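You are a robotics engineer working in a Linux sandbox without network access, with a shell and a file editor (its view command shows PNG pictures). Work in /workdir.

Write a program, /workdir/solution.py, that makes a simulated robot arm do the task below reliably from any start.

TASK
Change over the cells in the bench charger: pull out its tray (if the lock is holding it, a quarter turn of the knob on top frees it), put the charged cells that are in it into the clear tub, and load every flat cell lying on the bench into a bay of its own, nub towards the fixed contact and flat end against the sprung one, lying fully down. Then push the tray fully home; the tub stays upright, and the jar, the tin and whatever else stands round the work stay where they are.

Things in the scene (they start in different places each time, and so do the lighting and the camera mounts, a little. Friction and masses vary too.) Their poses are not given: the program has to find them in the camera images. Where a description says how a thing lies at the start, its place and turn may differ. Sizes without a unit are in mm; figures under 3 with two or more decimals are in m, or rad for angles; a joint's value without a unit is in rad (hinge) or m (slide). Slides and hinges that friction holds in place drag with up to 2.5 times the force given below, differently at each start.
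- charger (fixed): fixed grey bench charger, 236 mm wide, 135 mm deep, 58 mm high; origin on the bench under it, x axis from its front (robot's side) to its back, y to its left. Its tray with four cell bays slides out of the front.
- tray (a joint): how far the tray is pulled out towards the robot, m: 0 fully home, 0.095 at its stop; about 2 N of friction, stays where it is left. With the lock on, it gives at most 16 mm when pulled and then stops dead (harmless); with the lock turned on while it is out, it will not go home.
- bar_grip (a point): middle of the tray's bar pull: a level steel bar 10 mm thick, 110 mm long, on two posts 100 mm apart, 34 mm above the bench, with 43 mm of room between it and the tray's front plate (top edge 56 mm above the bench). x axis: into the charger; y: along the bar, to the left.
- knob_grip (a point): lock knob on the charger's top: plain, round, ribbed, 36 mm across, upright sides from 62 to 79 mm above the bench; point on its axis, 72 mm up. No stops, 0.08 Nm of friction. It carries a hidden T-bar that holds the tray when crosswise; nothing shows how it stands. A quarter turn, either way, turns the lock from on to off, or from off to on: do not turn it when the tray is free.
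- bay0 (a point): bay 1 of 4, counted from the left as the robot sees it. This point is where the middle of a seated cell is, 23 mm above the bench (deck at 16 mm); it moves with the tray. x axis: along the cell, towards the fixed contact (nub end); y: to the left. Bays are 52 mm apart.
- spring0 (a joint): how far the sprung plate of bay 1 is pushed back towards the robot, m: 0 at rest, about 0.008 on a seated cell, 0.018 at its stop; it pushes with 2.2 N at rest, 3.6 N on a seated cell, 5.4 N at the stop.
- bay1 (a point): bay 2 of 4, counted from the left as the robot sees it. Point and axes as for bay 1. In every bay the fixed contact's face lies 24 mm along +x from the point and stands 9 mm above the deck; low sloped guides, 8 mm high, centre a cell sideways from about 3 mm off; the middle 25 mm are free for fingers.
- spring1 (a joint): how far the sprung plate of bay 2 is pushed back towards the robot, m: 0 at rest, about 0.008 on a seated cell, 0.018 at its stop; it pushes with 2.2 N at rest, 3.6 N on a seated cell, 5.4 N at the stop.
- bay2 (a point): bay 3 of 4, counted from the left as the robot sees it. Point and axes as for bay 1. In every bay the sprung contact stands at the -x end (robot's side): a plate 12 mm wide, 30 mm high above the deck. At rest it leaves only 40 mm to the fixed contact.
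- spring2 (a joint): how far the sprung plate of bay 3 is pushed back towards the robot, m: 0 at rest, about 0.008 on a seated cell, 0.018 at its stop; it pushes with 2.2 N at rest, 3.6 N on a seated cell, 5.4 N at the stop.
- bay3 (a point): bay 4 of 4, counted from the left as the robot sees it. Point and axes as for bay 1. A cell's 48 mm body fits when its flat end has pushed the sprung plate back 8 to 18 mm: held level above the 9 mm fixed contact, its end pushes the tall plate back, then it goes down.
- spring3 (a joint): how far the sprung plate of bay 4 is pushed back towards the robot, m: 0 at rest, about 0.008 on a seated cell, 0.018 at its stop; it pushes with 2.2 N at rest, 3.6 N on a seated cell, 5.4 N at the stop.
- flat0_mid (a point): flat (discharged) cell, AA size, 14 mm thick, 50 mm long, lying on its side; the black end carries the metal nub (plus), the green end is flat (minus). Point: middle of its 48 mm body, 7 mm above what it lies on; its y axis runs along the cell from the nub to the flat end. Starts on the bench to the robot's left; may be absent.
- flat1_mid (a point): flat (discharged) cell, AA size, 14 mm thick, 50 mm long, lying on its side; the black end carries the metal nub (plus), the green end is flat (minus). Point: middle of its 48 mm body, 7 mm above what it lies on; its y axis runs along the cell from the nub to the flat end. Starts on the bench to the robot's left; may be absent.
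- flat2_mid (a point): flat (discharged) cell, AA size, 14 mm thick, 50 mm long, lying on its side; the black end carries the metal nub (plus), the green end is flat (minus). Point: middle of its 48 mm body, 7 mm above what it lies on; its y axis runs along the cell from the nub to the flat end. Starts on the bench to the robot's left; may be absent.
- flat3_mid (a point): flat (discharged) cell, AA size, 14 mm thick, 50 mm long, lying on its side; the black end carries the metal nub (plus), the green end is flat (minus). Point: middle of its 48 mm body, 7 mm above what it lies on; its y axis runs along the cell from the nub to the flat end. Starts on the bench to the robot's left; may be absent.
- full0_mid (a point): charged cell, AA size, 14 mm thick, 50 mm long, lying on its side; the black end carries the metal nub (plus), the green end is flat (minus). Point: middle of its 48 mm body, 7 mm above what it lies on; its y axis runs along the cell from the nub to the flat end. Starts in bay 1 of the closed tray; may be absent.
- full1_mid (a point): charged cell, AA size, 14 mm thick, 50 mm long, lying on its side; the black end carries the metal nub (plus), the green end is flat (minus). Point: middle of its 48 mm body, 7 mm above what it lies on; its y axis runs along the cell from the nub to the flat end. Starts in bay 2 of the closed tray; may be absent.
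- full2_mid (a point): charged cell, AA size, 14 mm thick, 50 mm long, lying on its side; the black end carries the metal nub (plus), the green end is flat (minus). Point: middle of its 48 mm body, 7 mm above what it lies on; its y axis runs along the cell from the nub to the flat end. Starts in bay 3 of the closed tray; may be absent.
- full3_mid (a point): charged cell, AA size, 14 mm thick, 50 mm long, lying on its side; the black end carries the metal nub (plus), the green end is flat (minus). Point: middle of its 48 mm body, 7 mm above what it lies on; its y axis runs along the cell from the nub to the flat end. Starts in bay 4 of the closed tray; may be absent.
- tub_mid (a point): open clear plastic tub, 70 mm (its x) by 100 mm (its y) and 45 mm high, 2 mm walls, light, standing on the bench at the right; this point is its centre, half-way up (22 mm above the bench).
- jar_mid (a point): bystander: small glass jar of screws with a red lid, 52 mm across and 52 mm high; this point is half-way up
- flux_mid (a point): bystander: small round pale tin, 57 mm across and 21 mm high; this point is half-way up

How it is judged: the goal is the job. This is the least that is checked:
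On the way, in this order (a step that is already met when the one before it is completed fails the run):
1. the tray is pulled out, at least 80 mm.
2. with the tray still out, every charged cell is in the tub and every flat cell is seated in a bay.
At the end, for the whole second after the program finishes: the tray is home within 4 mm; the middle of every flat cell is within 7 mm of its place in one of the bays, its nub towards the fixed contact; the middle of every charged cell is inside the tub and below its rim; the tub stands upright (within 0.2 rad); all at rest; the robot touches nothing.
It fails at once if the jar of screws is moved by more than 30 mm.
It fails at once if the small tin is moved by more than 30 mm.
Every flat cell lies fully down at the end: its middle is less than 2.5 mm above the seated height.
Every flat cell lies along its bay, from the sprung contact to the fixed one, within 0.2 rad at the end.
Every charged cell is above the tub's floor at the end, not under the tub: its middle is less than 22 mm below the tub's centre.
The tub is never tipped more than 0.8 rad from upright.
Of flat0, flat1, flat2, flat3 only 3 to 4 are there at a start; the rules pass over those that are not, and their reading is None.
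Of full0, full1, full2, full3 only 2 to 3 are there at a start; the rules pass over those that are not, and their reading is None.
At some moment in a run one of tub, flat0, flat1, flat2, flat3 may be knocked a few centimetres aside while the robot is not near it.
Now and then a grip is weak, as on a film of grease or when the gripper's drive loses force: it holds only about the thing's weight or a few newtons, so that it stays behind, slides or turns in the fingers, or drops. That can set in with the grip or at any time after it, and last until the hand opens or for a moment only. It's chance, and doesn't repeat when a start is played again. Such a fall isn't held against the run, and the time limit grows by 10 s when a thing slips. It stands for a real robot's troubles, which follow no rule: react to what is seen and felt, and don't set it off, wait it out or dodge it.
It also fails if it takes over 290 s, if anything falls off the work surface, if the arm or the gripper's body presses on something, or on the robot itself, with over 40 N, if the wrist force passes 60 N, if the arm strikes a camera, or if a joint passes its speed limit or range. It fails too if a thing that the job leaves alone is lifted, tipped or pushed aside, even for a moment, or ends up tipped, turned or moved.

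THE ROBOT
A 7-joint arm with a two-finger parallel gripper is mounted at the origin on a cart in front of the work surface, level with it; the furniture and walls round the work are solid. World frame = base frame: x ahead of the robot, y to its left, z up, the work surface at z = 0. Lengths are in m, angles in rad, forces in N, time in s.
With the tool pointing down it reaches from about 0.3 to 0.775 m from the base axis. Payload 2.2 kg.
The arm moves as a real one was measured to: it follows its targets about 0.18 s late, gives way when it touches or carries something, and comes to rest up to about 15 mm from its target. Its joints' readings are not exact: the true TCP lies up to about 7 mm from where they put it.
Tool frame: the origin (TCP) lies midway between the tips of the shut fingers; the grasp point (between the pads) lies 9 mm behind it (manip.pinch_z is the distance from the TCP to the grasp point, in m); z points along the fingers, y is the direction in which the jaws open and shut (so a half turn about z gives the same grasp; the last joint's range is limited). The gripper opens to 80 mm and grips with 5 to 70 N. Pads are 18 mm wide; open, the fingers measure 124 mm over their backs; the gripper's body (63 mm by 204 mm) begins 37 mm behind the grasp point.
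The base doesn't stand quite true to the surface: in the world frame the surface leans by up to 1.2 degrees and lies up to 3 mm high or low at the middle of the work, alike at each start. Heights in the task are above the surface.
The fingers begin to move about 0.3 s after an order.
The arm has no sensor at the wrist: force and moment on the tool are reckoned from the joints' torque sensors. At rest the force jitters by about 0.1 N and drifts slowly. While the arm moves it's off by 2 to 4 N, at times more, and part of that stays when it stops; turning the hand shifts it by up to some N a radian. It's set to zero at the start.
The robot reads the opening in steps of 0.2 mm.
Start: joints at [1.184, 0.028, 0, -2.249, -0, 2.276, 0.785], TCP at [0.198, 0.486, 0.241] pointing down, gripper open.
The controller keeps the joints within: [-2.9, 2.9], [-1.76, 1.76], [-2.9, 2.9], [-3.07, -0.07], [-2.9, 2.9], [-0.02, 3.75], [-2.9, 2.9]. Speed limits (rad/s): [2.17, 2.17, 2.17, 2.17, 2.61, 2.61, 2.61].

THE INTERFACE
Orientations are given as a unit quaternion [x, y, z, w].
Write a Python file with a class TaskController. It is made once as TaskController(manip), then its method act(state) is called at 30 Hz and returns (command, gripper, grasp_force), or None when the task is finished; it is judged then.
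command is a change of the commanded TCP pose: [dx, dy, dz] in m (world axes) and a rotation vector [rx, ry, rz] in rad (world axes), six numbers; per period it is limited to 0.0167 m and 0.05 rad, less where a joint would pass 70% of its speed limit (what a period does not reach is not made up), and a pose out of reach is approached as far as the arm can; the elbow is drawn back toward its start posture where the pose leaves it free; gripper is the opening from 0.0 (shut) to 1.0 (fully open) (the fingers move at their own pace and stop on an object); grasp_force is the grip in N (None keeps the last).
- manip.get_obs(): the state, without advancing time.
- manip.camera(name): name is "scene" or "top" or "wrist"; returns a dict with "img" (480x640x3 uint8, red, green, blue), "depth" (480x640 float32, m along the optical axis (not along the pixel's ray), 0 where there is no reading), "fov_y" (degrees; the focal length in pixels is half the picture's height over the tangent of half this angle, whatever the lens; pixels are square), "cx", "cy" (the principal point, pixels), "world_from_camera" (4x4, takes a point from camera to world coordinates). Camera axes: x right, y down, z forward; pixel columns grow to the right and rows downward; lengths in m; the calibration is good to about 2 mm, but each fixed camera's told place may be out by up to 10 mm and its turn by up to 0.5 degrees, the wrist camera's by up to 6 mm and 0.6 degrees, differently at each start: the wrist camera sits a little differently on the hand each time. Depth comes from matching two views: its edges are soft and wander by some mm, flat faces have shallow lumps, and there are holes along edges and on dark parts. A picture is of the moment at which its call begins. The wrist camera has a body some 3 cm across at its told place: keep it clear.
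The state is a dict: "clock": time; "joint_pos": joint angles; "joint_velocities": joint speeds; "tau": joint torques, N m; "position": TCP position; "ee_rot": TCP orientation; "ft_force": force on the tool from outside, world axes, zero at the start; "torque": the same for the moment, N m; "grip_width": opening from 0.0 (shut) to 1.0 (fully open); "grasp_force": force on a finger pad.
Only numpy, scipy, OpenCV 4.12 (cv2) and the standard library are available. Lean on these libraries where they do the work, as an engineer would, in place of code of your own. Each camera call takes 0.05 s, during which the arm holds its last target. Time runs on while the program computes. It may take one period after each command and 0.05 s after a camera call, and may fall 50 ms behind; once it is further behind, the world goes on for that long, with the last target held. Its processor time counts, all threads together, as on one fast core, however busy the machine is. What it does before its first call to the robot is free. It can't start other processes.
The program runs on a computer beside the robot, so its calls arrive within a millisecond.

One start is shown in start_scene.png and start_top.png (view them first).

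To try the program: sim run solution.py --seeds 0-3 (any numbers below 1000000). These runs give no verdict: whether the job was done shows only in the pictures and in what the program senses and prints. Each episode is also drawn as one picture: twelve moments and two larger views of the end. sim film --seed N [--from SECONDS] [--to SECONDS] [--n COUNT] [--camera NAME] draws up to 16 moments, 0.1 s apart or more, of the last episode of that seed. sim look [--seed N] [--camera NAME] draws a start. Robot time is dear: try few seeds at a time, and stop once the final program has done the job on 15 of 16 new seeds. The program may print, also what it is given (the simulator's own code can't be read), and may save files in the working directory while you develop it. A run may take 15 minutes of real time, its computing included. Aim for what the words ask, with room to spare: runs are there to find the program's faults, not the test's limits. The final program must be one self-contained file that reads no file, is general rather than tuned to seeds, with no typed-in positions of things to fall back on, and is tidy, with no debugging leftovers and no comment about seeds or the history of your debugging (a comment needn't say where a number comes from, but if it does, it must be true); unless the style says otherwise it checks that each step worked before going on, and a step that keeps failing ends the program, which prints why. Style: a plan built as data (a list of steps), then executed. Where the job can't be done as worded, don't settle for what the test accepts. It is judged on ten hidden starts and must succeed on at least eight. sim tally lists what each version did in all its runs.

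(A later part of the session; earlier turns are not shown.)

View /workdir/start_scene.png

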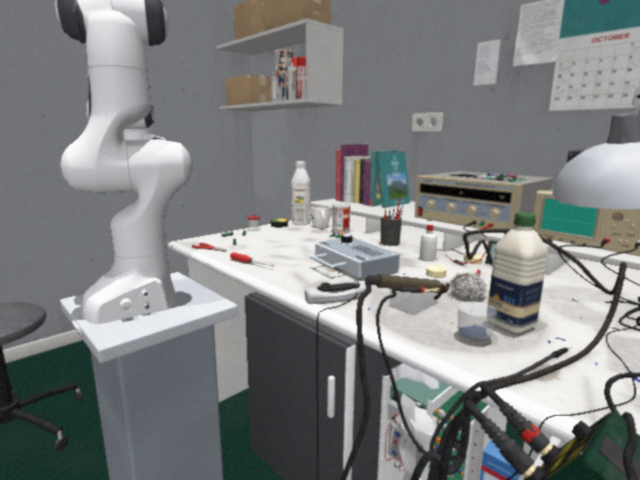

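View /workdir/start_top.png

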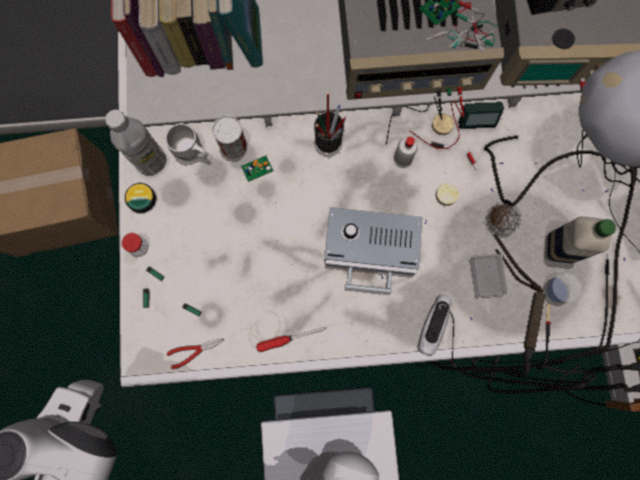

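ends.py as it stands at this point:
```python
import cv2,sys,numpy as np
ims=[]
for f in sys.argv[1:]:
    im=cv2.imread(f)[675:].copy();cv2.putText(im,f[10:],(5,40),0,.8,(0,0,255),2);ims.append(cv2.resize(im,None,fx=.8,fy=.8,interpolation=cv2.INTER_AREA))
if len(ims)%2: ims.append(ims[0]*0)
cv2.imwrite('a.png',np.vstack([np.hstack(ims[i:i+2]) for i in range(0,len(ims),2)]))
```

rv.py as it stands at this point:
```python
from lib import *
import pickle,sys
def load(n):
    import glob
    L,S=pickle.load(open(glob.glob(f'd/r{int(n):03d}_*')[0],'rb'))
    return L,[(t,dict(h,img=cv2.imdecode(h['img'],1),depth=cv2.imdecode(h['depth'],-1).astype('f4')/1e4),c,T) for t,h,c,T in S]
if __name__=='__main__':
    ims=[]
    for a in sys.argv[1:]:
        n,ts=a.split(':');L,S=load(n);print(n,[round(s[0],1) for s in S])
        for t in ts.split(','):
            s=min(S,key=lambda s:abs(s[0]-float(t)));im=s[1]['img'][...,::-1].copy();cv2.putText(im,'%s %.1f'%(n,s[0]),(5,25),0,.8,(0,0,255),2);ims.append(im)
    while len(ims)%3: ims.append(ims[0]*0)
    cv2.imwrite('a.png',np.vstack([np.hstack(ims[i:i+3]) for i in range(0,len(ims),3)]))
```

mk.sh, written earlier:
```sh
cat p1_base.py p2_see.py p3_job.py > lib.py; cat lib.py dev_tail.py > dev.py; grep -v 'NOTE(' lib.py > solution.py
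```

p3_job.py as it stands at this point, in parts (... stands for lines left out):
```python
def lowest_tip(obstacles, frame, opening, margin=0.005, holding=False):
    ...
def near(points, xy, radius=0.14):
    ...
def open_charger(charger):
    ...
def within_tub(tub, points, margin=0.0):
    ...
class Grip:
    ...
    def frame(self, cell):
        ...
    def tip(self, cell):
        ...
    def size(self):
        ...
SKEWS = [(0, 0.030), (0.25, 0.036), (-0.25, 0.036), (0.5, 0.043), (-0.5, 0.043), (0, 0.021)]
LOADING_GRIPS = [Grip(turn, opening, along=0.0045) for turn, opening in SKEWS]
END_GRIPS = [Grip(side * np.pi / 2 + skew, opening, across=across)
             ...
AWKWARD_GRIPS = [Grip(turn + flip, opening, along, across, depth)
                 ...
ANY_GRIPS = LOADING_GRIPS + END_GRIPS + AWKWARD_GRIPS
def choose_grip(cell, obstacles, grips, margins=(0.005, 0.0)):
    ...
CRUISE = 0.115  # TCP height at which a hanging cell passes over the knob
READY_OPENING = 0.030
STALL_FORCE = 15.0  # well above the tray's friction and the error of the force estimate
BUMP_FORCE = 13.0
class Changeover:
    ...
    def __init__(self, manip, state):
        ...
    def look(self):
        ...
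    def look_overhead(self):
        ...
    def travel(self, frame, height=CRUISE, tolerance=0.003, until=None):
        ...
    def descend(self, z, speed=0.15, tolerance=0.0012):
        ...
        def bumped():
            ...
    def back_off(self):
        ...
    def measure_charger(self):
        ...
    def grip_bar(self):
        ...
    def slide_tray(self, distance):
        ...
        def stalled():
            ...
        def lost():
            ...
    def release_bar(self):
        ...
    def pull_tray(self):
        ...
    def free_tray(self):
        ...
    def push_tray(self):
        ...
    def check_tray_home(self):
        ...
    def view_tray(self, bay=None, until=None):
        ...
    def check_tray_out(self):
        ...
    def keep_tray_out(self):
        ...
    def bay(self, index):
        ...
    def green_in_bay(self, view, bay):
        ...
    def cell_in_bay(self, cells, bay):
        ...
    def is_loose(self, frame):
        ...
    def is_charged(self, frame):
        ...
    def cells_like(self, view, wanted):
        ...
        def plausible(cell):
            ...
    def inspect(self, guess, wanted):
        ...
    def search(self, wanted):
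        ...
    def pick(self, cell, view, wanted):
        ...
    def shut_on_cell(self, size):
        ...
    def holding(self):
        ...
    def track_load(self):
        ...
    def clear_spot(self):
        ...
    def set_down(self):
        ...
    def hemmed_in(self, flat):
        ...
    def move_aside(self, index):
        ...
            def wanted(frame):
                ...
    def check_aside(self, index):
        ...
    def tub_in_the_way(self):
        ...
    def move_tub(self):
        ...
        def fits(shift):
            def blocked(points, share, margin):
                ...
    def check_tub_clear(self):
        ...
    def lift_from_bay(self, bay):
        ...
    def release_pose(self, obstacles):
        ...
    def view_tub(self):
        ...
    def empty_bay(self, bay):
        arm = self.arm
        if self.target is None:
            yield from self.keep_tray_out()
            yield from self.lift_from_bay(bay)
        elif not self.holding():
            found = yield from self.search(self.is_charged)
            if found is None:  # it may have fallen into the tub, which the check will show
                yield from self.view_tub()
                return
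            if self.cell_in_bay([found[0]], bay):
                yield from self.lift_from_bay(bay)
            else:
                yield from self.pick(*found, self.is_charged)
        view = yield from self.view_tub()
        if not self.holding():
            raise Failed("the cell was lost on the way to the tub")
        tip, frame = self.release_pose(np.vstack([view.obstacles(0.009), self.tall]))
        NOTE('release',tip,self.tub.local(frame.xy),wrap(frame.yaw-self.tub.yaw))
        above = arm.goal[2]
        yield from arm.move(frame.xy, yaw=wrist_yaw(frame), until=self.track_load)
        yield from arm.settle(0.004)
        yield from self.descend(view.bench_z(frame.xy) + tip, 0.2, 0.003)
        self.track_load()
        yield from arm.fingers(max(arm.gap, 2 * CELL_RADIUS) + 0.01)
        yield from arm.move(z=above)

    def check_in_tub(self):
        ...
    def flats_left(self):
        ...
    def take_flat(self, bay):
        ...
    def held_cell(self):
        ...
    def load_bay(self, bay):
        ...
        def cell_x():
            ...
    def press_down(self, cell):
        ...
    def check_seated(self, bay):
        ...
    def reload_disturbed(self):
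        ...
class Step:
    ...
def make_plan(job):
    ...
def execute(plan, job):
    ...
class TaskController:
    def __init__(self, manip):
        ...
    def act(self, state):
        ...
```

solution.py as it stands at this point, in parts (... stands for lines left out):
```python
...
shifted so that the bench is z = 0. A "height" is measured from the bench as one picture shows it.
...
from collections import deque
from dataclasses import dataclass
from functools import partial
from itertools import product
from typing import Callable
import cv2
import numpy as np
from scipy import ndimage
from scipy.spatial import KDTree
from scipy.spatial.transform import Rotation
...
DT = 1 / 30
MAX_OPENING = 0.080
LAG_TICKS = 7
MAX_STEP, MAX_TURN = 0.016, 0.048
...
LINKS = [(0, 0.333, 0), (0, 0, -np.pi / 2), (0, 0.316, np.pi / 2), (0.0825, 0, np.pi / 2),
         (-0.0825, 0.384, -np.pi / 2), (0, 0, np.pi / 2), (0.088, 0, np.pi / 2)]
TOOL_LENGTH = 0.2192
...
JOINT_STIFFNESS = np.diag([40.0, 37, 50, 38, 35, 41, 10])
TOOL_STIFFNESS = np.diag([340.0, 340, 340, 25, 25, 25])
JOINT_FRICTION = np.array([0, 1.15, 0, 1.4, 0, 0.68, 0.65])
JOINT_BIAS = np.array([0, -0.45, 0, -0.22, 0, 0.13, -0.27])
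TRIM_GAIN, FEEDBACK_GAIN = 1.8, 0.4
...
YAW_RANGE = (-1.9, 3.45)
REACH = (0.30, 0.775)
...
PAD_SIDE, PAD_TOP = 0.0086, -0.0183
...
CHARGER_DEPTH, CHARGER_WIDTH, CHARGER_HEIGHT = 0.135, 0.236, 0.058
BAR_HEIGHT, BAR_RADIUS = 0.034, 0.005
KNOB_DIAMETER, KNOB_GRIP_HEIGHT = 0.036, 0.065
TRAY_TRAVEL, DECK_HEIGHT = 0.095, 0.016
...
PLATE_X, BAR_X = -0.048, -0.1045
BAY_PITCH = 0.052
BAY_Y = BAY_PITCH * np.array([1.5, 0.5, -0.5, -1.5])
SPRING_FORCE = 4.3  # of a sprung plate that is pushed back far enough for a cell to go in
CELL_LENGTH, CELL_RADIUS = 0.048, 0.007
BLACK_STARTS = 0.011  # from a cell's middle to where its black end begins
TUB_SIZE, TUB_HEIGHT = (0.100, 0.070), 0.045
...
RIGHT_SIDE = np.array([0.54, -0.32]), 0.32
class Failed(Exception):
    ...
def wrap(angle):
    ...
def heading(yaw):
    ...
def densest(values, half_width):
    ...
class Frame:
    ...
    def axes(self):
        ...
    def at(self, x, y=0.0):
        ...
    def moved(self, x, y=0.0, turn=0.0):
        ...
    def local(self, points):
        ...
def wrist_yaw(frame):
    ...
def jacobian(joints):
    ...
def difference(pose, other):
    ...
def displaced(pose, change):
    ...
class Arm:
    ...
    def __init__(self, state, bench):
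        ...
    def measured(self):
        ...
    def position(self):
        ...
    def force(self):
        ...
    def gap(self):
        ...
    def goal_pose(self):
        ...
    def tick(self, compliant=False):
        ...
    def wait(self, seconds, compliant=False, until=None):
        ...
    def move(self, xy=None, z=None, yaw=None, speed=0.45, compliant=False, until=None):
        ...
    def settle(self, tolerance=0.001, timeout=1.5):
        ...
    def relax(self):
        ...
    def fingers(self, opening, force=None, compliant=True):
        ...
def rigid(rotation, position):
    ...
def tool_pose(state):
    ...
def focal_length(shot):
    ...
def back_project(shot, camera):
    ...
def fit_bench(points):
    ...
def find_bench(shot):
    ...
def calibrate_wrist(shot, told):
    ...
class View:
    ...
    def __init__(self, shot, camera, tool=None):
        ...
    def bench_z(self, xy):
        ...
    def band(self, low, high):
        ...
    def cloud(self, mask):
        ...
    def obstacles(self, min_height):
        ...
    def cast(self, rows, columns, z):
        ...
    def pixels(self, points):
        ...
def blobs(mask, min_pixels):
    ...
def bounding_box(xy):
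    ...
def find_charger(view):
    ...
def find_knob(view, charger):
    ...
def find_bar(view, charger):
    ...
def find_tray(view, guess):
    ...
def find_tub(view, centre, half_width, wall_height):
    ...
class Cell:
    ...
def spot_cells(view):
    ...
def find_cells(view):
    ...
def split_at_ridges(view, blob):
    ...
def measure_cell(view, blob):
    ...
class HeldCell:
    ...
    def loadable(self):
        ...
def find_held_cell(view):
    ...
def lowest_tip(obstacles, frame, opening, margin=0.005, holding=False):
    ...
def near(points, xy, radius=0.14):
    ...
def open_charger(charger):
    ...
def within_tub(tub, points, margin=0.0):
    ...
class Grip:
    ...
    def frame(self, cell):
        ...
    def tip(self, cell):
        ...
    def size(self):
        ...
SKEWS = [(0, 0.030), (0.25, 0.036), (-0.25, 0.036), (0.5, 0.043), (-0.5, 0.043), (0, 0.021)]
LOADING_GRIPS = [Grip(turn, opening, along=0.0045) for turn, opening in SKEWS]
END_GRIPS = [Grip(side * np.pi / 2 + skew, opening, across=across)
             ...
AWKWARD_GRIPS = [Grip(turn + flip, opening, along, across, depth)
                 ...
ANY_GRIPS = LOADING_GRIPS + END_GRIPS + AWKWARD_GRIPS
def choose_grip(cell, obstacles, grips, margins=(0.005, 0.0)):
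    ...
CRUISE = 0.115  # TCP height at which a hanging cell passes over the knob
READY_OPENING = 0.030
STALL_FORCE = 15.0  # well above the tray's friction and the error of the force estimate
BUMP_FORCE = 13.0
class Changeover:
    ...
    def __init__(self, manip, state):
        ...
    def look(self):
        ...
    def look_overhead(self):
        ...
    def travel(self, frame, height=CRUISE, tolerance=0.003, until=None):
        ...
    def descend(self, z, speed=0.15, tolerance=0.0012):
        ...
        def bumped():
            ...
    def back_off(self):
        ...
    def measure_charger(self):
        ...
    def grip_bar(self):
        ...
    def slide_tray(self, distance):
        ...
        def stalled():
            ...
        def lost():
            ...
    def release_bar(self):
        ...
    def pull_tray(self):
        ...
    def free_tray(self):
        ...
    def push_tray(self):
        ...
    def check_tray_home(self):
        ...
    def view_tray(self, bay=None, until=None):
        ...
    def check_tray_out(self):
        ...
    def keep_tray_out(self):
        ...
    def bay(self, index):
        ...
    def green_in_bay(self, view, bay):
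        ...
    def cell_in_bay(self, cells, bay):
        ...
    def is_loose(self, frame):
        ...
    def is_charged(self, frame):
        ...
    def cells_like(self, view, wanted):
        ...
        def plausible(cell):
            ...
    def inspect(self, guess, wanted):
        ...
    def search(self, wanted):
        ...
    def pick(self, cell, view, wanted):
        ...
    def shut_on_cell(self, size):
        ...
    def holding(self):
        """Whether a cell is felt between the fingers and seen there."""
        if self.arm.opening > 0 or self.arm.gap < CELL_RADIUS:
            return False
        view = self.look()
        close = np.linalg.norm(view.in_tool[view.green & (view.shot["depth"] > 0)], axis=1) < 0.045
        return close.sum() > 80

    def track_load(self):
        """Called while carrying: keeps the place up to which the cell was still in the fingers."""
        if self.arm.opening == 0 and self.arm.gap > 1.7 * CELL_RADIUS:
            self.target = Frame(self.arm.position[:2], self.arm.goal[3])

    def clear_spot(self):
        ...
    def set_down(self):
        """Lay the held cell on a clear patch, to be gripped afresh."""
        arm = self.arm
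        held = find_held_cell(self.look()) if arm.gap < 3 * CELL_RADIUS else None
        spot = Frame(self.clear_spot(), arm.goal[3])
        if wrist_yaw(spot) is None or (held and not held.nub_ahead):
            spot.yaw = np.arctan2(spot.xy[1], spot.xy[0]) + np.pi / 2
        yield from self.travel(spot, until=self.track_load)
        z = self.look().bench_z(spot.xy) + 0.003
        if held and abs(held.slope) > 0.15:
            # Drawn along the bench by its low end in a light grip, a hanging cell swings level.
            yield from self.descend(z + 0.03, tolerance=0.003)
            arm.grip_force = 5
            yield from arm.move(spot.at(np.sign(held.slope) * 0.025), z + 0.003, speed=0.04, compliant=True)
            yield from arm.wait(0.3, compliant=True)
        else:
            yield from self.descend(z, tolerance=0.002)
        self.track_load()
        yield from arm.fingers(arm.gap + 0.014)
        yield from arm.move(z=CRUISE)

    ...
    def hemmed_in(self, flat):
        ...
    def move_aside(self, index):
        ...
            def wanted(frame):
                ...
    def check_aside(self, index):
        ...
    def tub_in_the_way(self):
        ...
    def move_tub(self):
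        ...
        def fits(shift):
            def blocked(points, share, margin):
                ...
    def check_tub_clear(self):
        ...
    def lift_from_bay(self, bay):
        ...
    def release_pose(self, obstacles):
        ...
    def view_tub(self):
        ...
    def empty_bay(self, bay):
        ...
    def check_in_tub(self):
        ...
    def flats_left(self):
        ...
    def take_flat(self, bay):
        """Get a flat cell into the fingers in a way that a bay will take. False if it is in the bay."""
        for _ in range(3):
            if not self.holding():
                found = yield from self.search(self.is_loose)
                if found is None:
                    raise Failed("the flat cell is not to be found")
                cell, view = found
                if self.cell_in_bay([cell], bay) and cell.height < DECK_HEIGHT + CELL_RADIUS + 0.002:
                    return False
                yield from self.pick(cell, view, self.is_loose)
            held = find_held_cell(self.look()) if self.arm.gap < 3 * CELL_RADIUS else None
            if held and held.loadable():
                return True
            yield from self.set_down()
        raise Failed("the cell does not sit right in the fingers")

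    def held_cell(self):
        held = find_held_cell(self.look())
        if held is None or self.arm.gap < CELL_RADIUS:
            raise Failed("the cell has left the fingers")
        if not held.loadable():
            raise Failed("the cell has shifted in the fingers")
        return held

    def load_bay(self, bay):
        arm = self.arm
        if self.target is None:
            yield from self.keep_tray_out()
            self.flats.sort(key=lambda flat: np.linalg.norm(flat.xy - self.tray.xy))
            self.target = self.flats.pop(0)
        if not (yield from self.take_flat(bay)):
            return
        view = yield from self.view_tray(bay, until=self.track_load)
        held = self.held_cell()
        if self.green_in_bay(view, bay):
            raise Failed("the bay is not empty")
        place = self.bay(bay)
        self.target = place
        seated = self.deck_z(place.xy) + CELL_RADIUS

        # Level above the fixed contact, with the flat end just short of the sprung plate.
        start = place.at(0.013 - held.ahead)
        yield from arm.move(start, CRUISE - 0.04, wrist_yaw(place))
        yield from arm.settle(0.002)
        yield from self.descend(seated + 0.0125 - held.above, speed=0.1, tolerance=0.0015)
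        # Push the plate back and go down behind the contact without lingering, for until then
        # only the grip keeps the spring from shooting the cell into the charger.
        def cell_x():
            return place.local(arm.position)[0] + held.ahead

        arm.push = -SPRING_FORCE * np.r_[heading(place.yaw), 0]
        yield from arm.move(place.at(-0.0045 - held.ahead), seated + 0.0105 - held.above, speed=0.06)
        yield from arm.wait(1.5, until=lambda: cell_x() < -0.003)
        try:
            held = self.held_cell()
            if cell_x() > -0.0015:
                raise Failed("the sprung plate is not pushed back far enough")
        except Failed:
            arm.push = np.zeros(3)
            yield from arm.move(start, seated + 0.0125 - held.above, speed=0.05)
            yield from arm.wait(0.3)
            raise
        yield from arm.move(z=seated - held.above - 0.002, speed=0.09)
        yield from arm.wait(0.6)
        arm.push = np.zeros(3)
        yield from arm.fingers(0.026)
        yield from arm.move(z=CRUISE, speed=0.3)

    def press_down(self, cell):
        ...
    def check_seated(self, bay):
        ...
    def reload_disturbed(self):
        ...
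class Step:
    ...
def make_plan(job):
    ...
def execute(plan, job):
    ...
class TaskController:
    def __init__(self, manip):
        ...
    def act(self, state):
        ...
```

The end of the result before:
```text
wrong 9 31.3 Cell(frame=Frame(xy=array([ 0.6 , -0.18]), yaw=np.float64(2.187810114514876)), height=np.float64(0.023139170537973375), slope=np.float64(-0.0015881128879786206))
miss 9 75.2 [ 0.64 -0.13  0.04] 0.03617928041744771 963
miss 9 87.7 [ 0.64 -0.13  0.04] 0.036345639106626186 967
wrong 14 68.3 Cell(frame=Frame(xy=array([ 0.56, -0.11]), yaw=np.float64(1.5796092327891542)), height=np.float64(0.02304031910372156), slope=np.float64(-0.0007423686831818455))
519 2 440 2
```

```bash
cd /workdir; python3 - <<'E'
s=open('p3_job.py').read()
a="        NOTE('release'"
s=s.replace(a,'''        held = find_held_cell(view) if arm.gap < 3 * CELL_RADIUS else None
        if held and abs(held.ahead) > 0.01:  # held by one end: aim the cell, and stay above the rim
            frame, tip = frame.moved(-held.ahead), max(tip, TUB_HEIGHT + 0.008)
'''+a)
s=s.replace('''        held = find_held_cell(view) if arm.gap < 3 * CELL_RADIUS else None''','''        held = self.side_held_cell()''').replace("find_held_cell(self.look()) if arm.gap < 3 * CELL_RADIUS else None","self.side_held_cell()").replace("find_held_cell(self.look()) if self.arm.gap < 3 * CELL_RADIUS else None","self.side_held_cell()")
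s=s.replace('''    def track_load(self):''','''    def side_held_cell(self):
        """How the cell sits if it is held by its sides; None if by its ends, or not at all."""
        return find_held_cell(self.look()) if CELL_RADIUS < self.arm.gap < 3 * CELL_RADIUS else None

    def track_load(self):''')
s=s.replace('''    def held_cell(self):
        held = find_held_cell(self.look())
        if held is None or self.arm.gap < CELL_RADIUS:''','''    def loadable_cell(self):
        held = self.side_held_cell()
        if held is None:''').replace("self.held_cell()","self.loadable_cell()")
open('p3_job.py','w').write(s)
E
sh mk.sh; python3 -c "import solution"; grep -n "held_cell\|loadable_cell" solution.py; md5sum solution.py; time sim run solution.py --seeds 2000-2007 > f2.txt; grep -v -e 'done: \(move the charged\|load\|measure\|look\|pull\)' -e printed -e drawn f2.txt; sim tally | tail -1
```

```text
587:def find_held_cell(view):
1007:    def side_held_cell(self):
1009:        return find_held_cell(self.look()) if CELL_RADIUS < self.arm.gap < 3 * CELL_RADIUS else None
1038:        held = self.side_held_cell()
1210:        held = self.side_held_cell()
1265:            held = self.side_held_cell()
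1271:    def loadable_cell(self):
1272:        held = self.side_held_cell()
1288:        held = self.loadable_cell()
1309:            held = self.loadable_cell()
2a81522a03c5dc5ad28cf49c0327a1e4  solution.py
seed 2000: ran (185.63 s)
  peaks (forces smoothed over 0.04 s; joint_speed as a share of its limit): {'wrist_N': 28.66, 'joint_speed': 0.65}
     11.2 s  pull the tray out, try 1: the lock holds the tray
     45.4 s  move the charged cell from bay 4 to the tub, try 1: the cell is not seen in the tub
     87.4 s  move the charged cell from bay 2 to the tub, try 1: the cell is not seen in the tub
     98.3 s  move the charged cell from bay 2 to the tub, try 2: the cell is not seen in the tub
    109.8 s  move the charged cell from bay 2 to the tub, try 3: the cell is not seen in the tub
    134.1 s  load a flat cell into bay 4, try 1: the views of the cell do not agree
    144.1 s  load a flat cell into bay 4, try 2: the views of the cell do not agree
    154.1 s  load a flat cell into bay 4, try 3: the views of the cell do not agree
    164.1 s  load a flat cell into bay 4, try 4: the views of the cell do not agree
    174.0 s  load a flat cell into bay 4, try 5: the views of the cell do not agree
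    183.9 s  load a flat cell into bay 4, try 6: the views of the cell do not agree
    giving up: 'load a flat cell into bay 4' failed 6 times
seed 2001: ran (162.67 s)
  peaks (forces smoothed over 0.04 s; joint_speed as a share of its limit): {'wrist_N': 21.01, 'joint_speed': 0.55}
     16.1 s  done: move flat cell 1 clear of the charger
     26.2 s  pull the tray out, try 1: the lock holds the tray
    161.3 s  done: push the tray home
seed 2002: ran (162.18 s, 0.05 s of it while the program computed)
  peaks (forces smoothed over 0.04 s; joint_speed as a share of its limit): {'wrist_N': 16.32, 'joint_speed': 0.54}
     13.4 s  done: move flat cell 2 clear of the charger
     23.5 s  pull the tray out, try 1: the lock holds the tray
    160.8 s  done: push the tray home
seed 2003: ran (127.13 s)
  peaks (forces smoothed over 0.04 s; joint_speed as a share of its limit): {'wrist_N': 17.45, 'joint_speed': 0.58}
     33.0 s  move the charged cell from bay 1 to the tub, try 1: the cell did not come out of its bay
    125.8 s  done: push the tray home
seed 2004: ran (156.28 s)
  peaks (forces smoothed over 0.04 s; joint_speed as a share of its limit): {'wrist_N': 24.1, 'joint_speed': 0.58}
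     11.3 s  pull the tray out, try 1: the lock holds the tray
    127.1 s  load a flat cell into bay 1, try 1: the cell did not come up with the hand
    154.9 s  done: push the tray home
seed 2005: ran (119.63 s)
  peaks (forces smoothed over 0.04 s; joint_speed as a share of its limit): {'wrist_N': 17.98, 'joint_speed': 0.6}
    118.3 s  done: push the tray home
seed 2006: ran (167.55 s)
  peaks (forces smoothed over 0.04 s; joint_speed as a share of its limit): {'wrist_N': 21.93, 'joint_speed': 0.52}
     14.3 s  done: move flat cell 1 clear of the charger
     27.0 s  done: move flat cell 2 clear of the charger
     37.2 s  pull the tray out, try 1: the lock holds the tray
    123.3 s  load a flat cell into bay 2, try 1: the cell did not come up with the hand
    166.2 s  done: push the tray home
seed 2007: ran (66.75 s, 0.43 s of it while the program computed)
  peaks (forces smoothed over 0.04 s; joint_speed as a share of its limit): {'wrist_N': 23.49, 'joint_speed': 0.6}
     49.0 s  load a flat cell into bay 4, try 1: there is no room to grip the cell
     54.7 s  load a flat cell into bay 4, try 2: there is no room to grip the cell
     57.7 s  load a flat cell into bay 4, try 3: there is no room to grip the cell
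     58.6 s  load a flat cell into bay 4, try 4: there is no room to grip the cell
     62.0 s  load a flat cell into bay 4, try 5: there is no room to grip the cell
     65.0 s  load a flat cell into bay 4, try 6: there is no room to grip the cell
    giving up: 'load a flat cell into bay 4' failed 6 times
8 run
version 15, solution.py as it stands: 8 runs, on seeds 2000-2007; peak wrist force 29 N, highest fall 59 mm, largest shift of a thing to be left alone 0 mm

real	26m35.317s
user	0m0.100s
sys	0m0.036s
```

```bash
cd /workdir; python3 ends.py pics/film_*_2000.png pics/film_*_2007.png; cp a.png b.png; sim run dev.py --seeds 2000,2007 | grep -v -e ' 0.0 choose'
```

View /workdir/b.png

```text
seed 2000: ran (185.99 s, 0.36 s of it while the program computed)
  peaks (forces smoothed over 0.04 s; joint_speed as a share of its limit): {'wrist_N': 28.66, 'joint_speed': 0.65}
  printed:
      2.6 s  done: measure the charger
     11.2 s  pull the tray out, try 1: the lock holds the tray
     33.0 s  done: pull the tray out
          41.6 find_held_cell -0.3 3.5 0.012 True
          41.6 release 0.069 [0.02 0.  ] -0.524
          45.4 tub green 0.0
     45.4 s  move the charged cell from bay 4 to the tub, try 1: the cell is not seen in the tub
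          56.7 tub green 0.605
     56.7 s  done: move the charged cell from bay 4 to the tub
          69.0 find_held_cell -1.1 3.4 0.014 True
          69.0 release 0.093 [0.   0.02] 0.0
          72.6 tub green 0.956
     72.6 s  done: move the charged cell from bay 3 to the tub
          84.0 find_held_cell -0.4 3.8 0.014 True
          84.0 release 0.093 [0. 0.] 0.0
          87.4 tub green 1.077
     87.4 s  move the charged cell from bay 2 to the tub, try 1: the cell is not seen in the tub
          98.3 tub green 1.103
     98.3 s  move the charged cell from bay 2 to the tub, try 2: the cell is not seen in the tub
          109.8 tub green 1.2
    109.8 s  move the charged cell from bay 2 to the tub, try 3: the cell is not seen in the tub
          122.0 tub green 1.202
    122.0 s  done: move the charged cell from bay 2 to the tub
          125.2 choose_grip Grip(turn=0, opening=0.03, along=0.0045, across=0.0, depth=0.005)
          128.0 choose_grip Grip(turn=0, opening=0.03, along=0.0045, across=0.0, depth=0.005)
          131.0 choose_grip Grip(turn=0, opening=0.03, along=0.0045, across=0.0, depth=0.005)
    134.1 s  load a flat cell into bay 4, try 1: the views of the cell do not agree
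          134.9 choose_grip Grip(turn=0, opening=0.03, along=0.0045, across=0.0, depth=0.005)
          138.1 choose_grip Grip(turn=0, opening=0.03, along=0.0045, across=0.0, depth=0.005)
          141.1 choose_grip Grip(turn=0, opening=0.03, along=0.0045, across=0.0, depth=0.005)
    144.1 s  load a flat cell into bay 4, try 2: the views of the cell do not agree
          145.0 choose_grip Grip(turn=0, opening=0.03, along=0.0045, across=0.0, depth=0.005)
          148.0 choose_grip Grip(turn=0, opening=0.03, along=0.0045, across=0.0, depth=0.005)
          151.1 choose_grip Grip(turn=0, opening=0.03, along=0.0045, across=0.0, depth=0.005)
    154.1 s  load a flat cell into bay 4, try 3: the views of the cell do not agree
          154.9 choose_grip Grip(turn=0, opening=0.03, along=0.0045, across=0.0, depth=0.005)
          158.1 choose_grip Grip(turn=0, opening=0.03, along=0.0045, across=0.0, depth=0.005)
          161.0 choose_grip Grip(turn=0, opening=0.03, along=0.0045, across=0.0, depth=0.005)
    164.1 s  load a flat cell into bay 4, try 4: the views of the cell do not agree
          164.9 choose_grip Grip(turn=0, opening=0.03, along=0.0045, across=0.0, depth=0.005)
          168.0 choose_grip Grip(turn=0, opening=0.03, along=0.0045, across=0.0, depth=0.005)
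          171.0 choose_grip Grip(turn=0, opening=0.03, along=0.0045, across=0.0, depth=0.005)
    174.0 s  load a flat cell into bay 4, try 5: the views of the cell do not agree
          174.9 choose_grip Grip(turn=0, opening=0.03, along=0.0045, across=0.0, depth=0.005)
          178.0 choose_grip Grip(turn=0, opening=0.03, along=0.0045, across=0.0, depth=0.005)
          180.9 choose_grip Grip(turn=0, opening=0.03, along=0.0045, across=0.0, depth=0.005)
    183.9 s  load a flat cell into bay 4, try 6: the views of the cell do not agree
    giving up: 'load a flat cell into bay 4' failed 6 times
    d/r021_141.pkl out 95.3
seed 2007: ran (69.5 s, 0.57 s of it while the program computed)
  peaks (forces smoothed over 0.04 s; joint_speed as a share of its limit): {'wrist_N': 23.49, 'joint_speed': 0.6}
  printed:
      2.6 s  done: measure the charger
     13.2 s  done: pull the tray out
          21.8 find_held_cell -0.0 3.5 0.022 True
          21.8 release 0.037 [0. 0.] 0.0
          25.7 tub green 0.814
     25.7 s  done: move the charged cell from bay 3 to the tub
          37.0 find_held_cell 0.2 4.3 0.023 True
          37.0 release 0.053 [0.   0.02] 0.0
          40.7 tub green 1.633
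     40.7 s  done: move the charged cell from bay 1 to the tub
          44.6 choose_grip Grip(turn=1.8707963267948966, opening=0.068, along=0.0, across=0.006, depth=0.005)
          49.0 choose_grip None
     49.0 s  load a flat cell into bay 4, try 1: there is no room to grip the cell
          52.0 choose_grip Grip(turn=1.8707963267948966, opening=0.068, along=0.0, across=0.006, depth=0.005)
          54.7 choose_grip None
     54.7 s  load a flat cell into bay 4, try 2: there is no room to grip the cell
          57.7 choose_grip None
     57.7 s  load a flat cell into bay 4, try 3: there is no room to grip the cell
          58.6 choose_grip None
     58.6 s  load a flat cell into bay 4, try 4: there is no room to grip the cell
          59.5 choose_grip Grip(turn=1.8707963267948966, opening=0.068, along=0.0, across=0.006, depth=0.005)
          62.1 choose_grip None
     62.1 s  load a flat cell into bay 4, try 5: there is no room to grip the cell
          65.1 choose_grip Grip(turn=1.8707963267948966, opening=0.068, along=0.0, across=0.006, depth=0.005)
          67.6 choose_grip None
     67.6 s  load a flat cell into bay 4, try 6: there is no room to grip the cell
    giving up: 'load a flat cell into bay 4' failed 6 times
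    d/r020_142.pkl out 95.2
seed 2000 drawn, picture: /workdir/pics/film_84_2000.png
seed 2007 drawn, picture: /workdir/pics/film_84_2007.png
2 run
```

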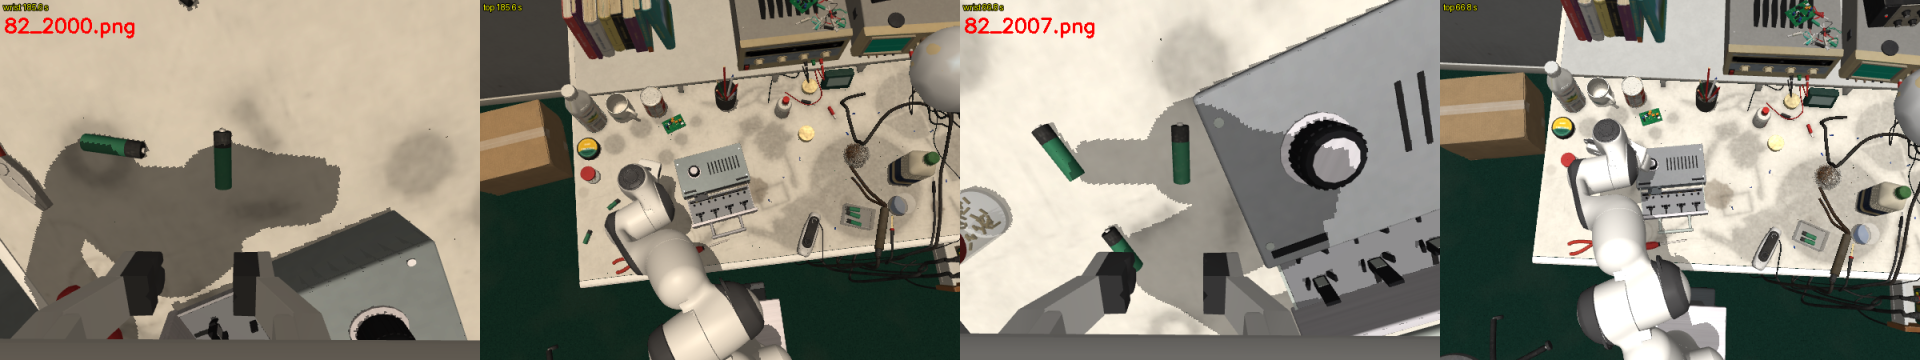

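```bash
cd /workdir; python3 rv.py 21:45.4,56.7,87.4,125.2,128,131 20:0,44.6,49; cat > t8.py <<'E'
from rv import *
np.set_printoptions(precision=3,suppress=True,linewidth=200)
for r,ts in ((21,(125.2,128,131)),(20,(44.6,49))):
  L,S=load(r);v0=View(*S[0][1:]);c=find_charger(View(*S[1][1:]));print([(c.local(f.xy),round(wrap(f.yaw-c.yaw),2)) for f in spot_cells(v0)])
  for t in ts:
    s=min(S,key=lambda s:abs(s[0]-t));v=View(*s[1:]);T=s[3];print(r,t,T[:3,3],np.arctan2(T[1,0],T[0,0]),[(x.frame.xy,c.local(x.frame.xy),round(wrap(x.frame.yaw-c.yaw),2),round(x.frame.yaw,2)) for x in find_cells(v)])
E
python3 t8.py
```

View /workdir/a.png

```text
21 [0, 2.6, 33.0, 34.0, 39.7, 41.6, 45.4, 46.4, 50.1, 55.1, 56.7, 60.3, 66.2, 69.0, 72.6, 75.3, 81.4, 84.0, 87.4, 89.0, 92.7, 97.6, 98.3, 100.3, 104.0, 109.0, 109.8, 112.3, 116.0, 121.0, 122.0, 125.2, 128.0, 131.0, 134.1, 134.9, 138.1, 141.1, 144.1, 145.0, 148.0, 151.1, 154.1, 154.9, 158.1, 161.0, 164.1, 164.9, 168.0, 171.0, 174.0, 174.9, 178.0, 180.9, 183.9]
20 [0, 2.6, 13.2, 13.9, 19.6, 21.8, 25.7, 28.6, 34.3, 37.0, 40.7, 44.6, 49.0, 52.0, 54.7, 57.7, 58.6, 59.5, 62.1, 65.1, 67.6]
[(array([-0.04 ,  0.239]), np.float64(1.09)), (array([-0.02,  0.33]), np.float64(-1.15)), (array([-0.114,  0.291]), np.float64(-0.67)), (array([-0.098,  0.481]), np.float64(-0.61))]
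21 125.2 [0.52  0.215 0.125] 1.2243487629923624 [(array([0.449, 0.27 ]), array([-0.113,  0.283]), np.float64(-0.63), np.float64(5.81))]
21 128 [0.432 0.278 0.125] -0.4702338667826202 [(array([0.53 , 0.231]), array([-0.038,  0.232]), np.float64(1.08), np.float64(1.23)), (array([0.539, 0.367]), array([-0.009,  0.366]), np.float64(-1.11), np.float64(5.32)), (array([0.437, 0.463]), array([-0.095,  0.477]), np.float64(-0.59), np.float64(5.84))]
21 131 [0.522 0.213 0.125] 1.216880782404806 [(array([0.449, 0.27 ]), array([-0.112,  0.284]), np.float64(-0.64), np.float64(5.79))]
[(array([0.074, 0.249]), np.float64(0.09)), (array([0.04 , 0.185]), np.float64(-0.92)), (array([-0.032,  0.249]), np.float64(0.1))]
20 44.6 [0.603 0.248 0.125] -0.791147676269572 [(array([0.625, 0.197]), array([0.038, 0.15 ]), np.float64(-0.41), np.float64(6.01)), (array([0.655, 0.294]), array([0.081, 0.243]), np.float64(0.1), np.float64(0.24)), (array([0.551, 0.28 ]), array([-0.024,  0.242]), np.float64(0.09), np.float64(0.23))]
20 49 [0.627 0.178 0.125] 1.5925337831504016 [(array([0.654, 0.293]), array([0.08 , 0.241]), np.float64(0.1), np.float64(0.24)), (array([0.551, 0.278]), array([-0.025,  0.241]), np.float64(0.1), np.float64(0.23)), (array([0.624, 0.195]), array([0.037, 0.149]), np.float64(-0.42), np.float64(6.0))]
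```

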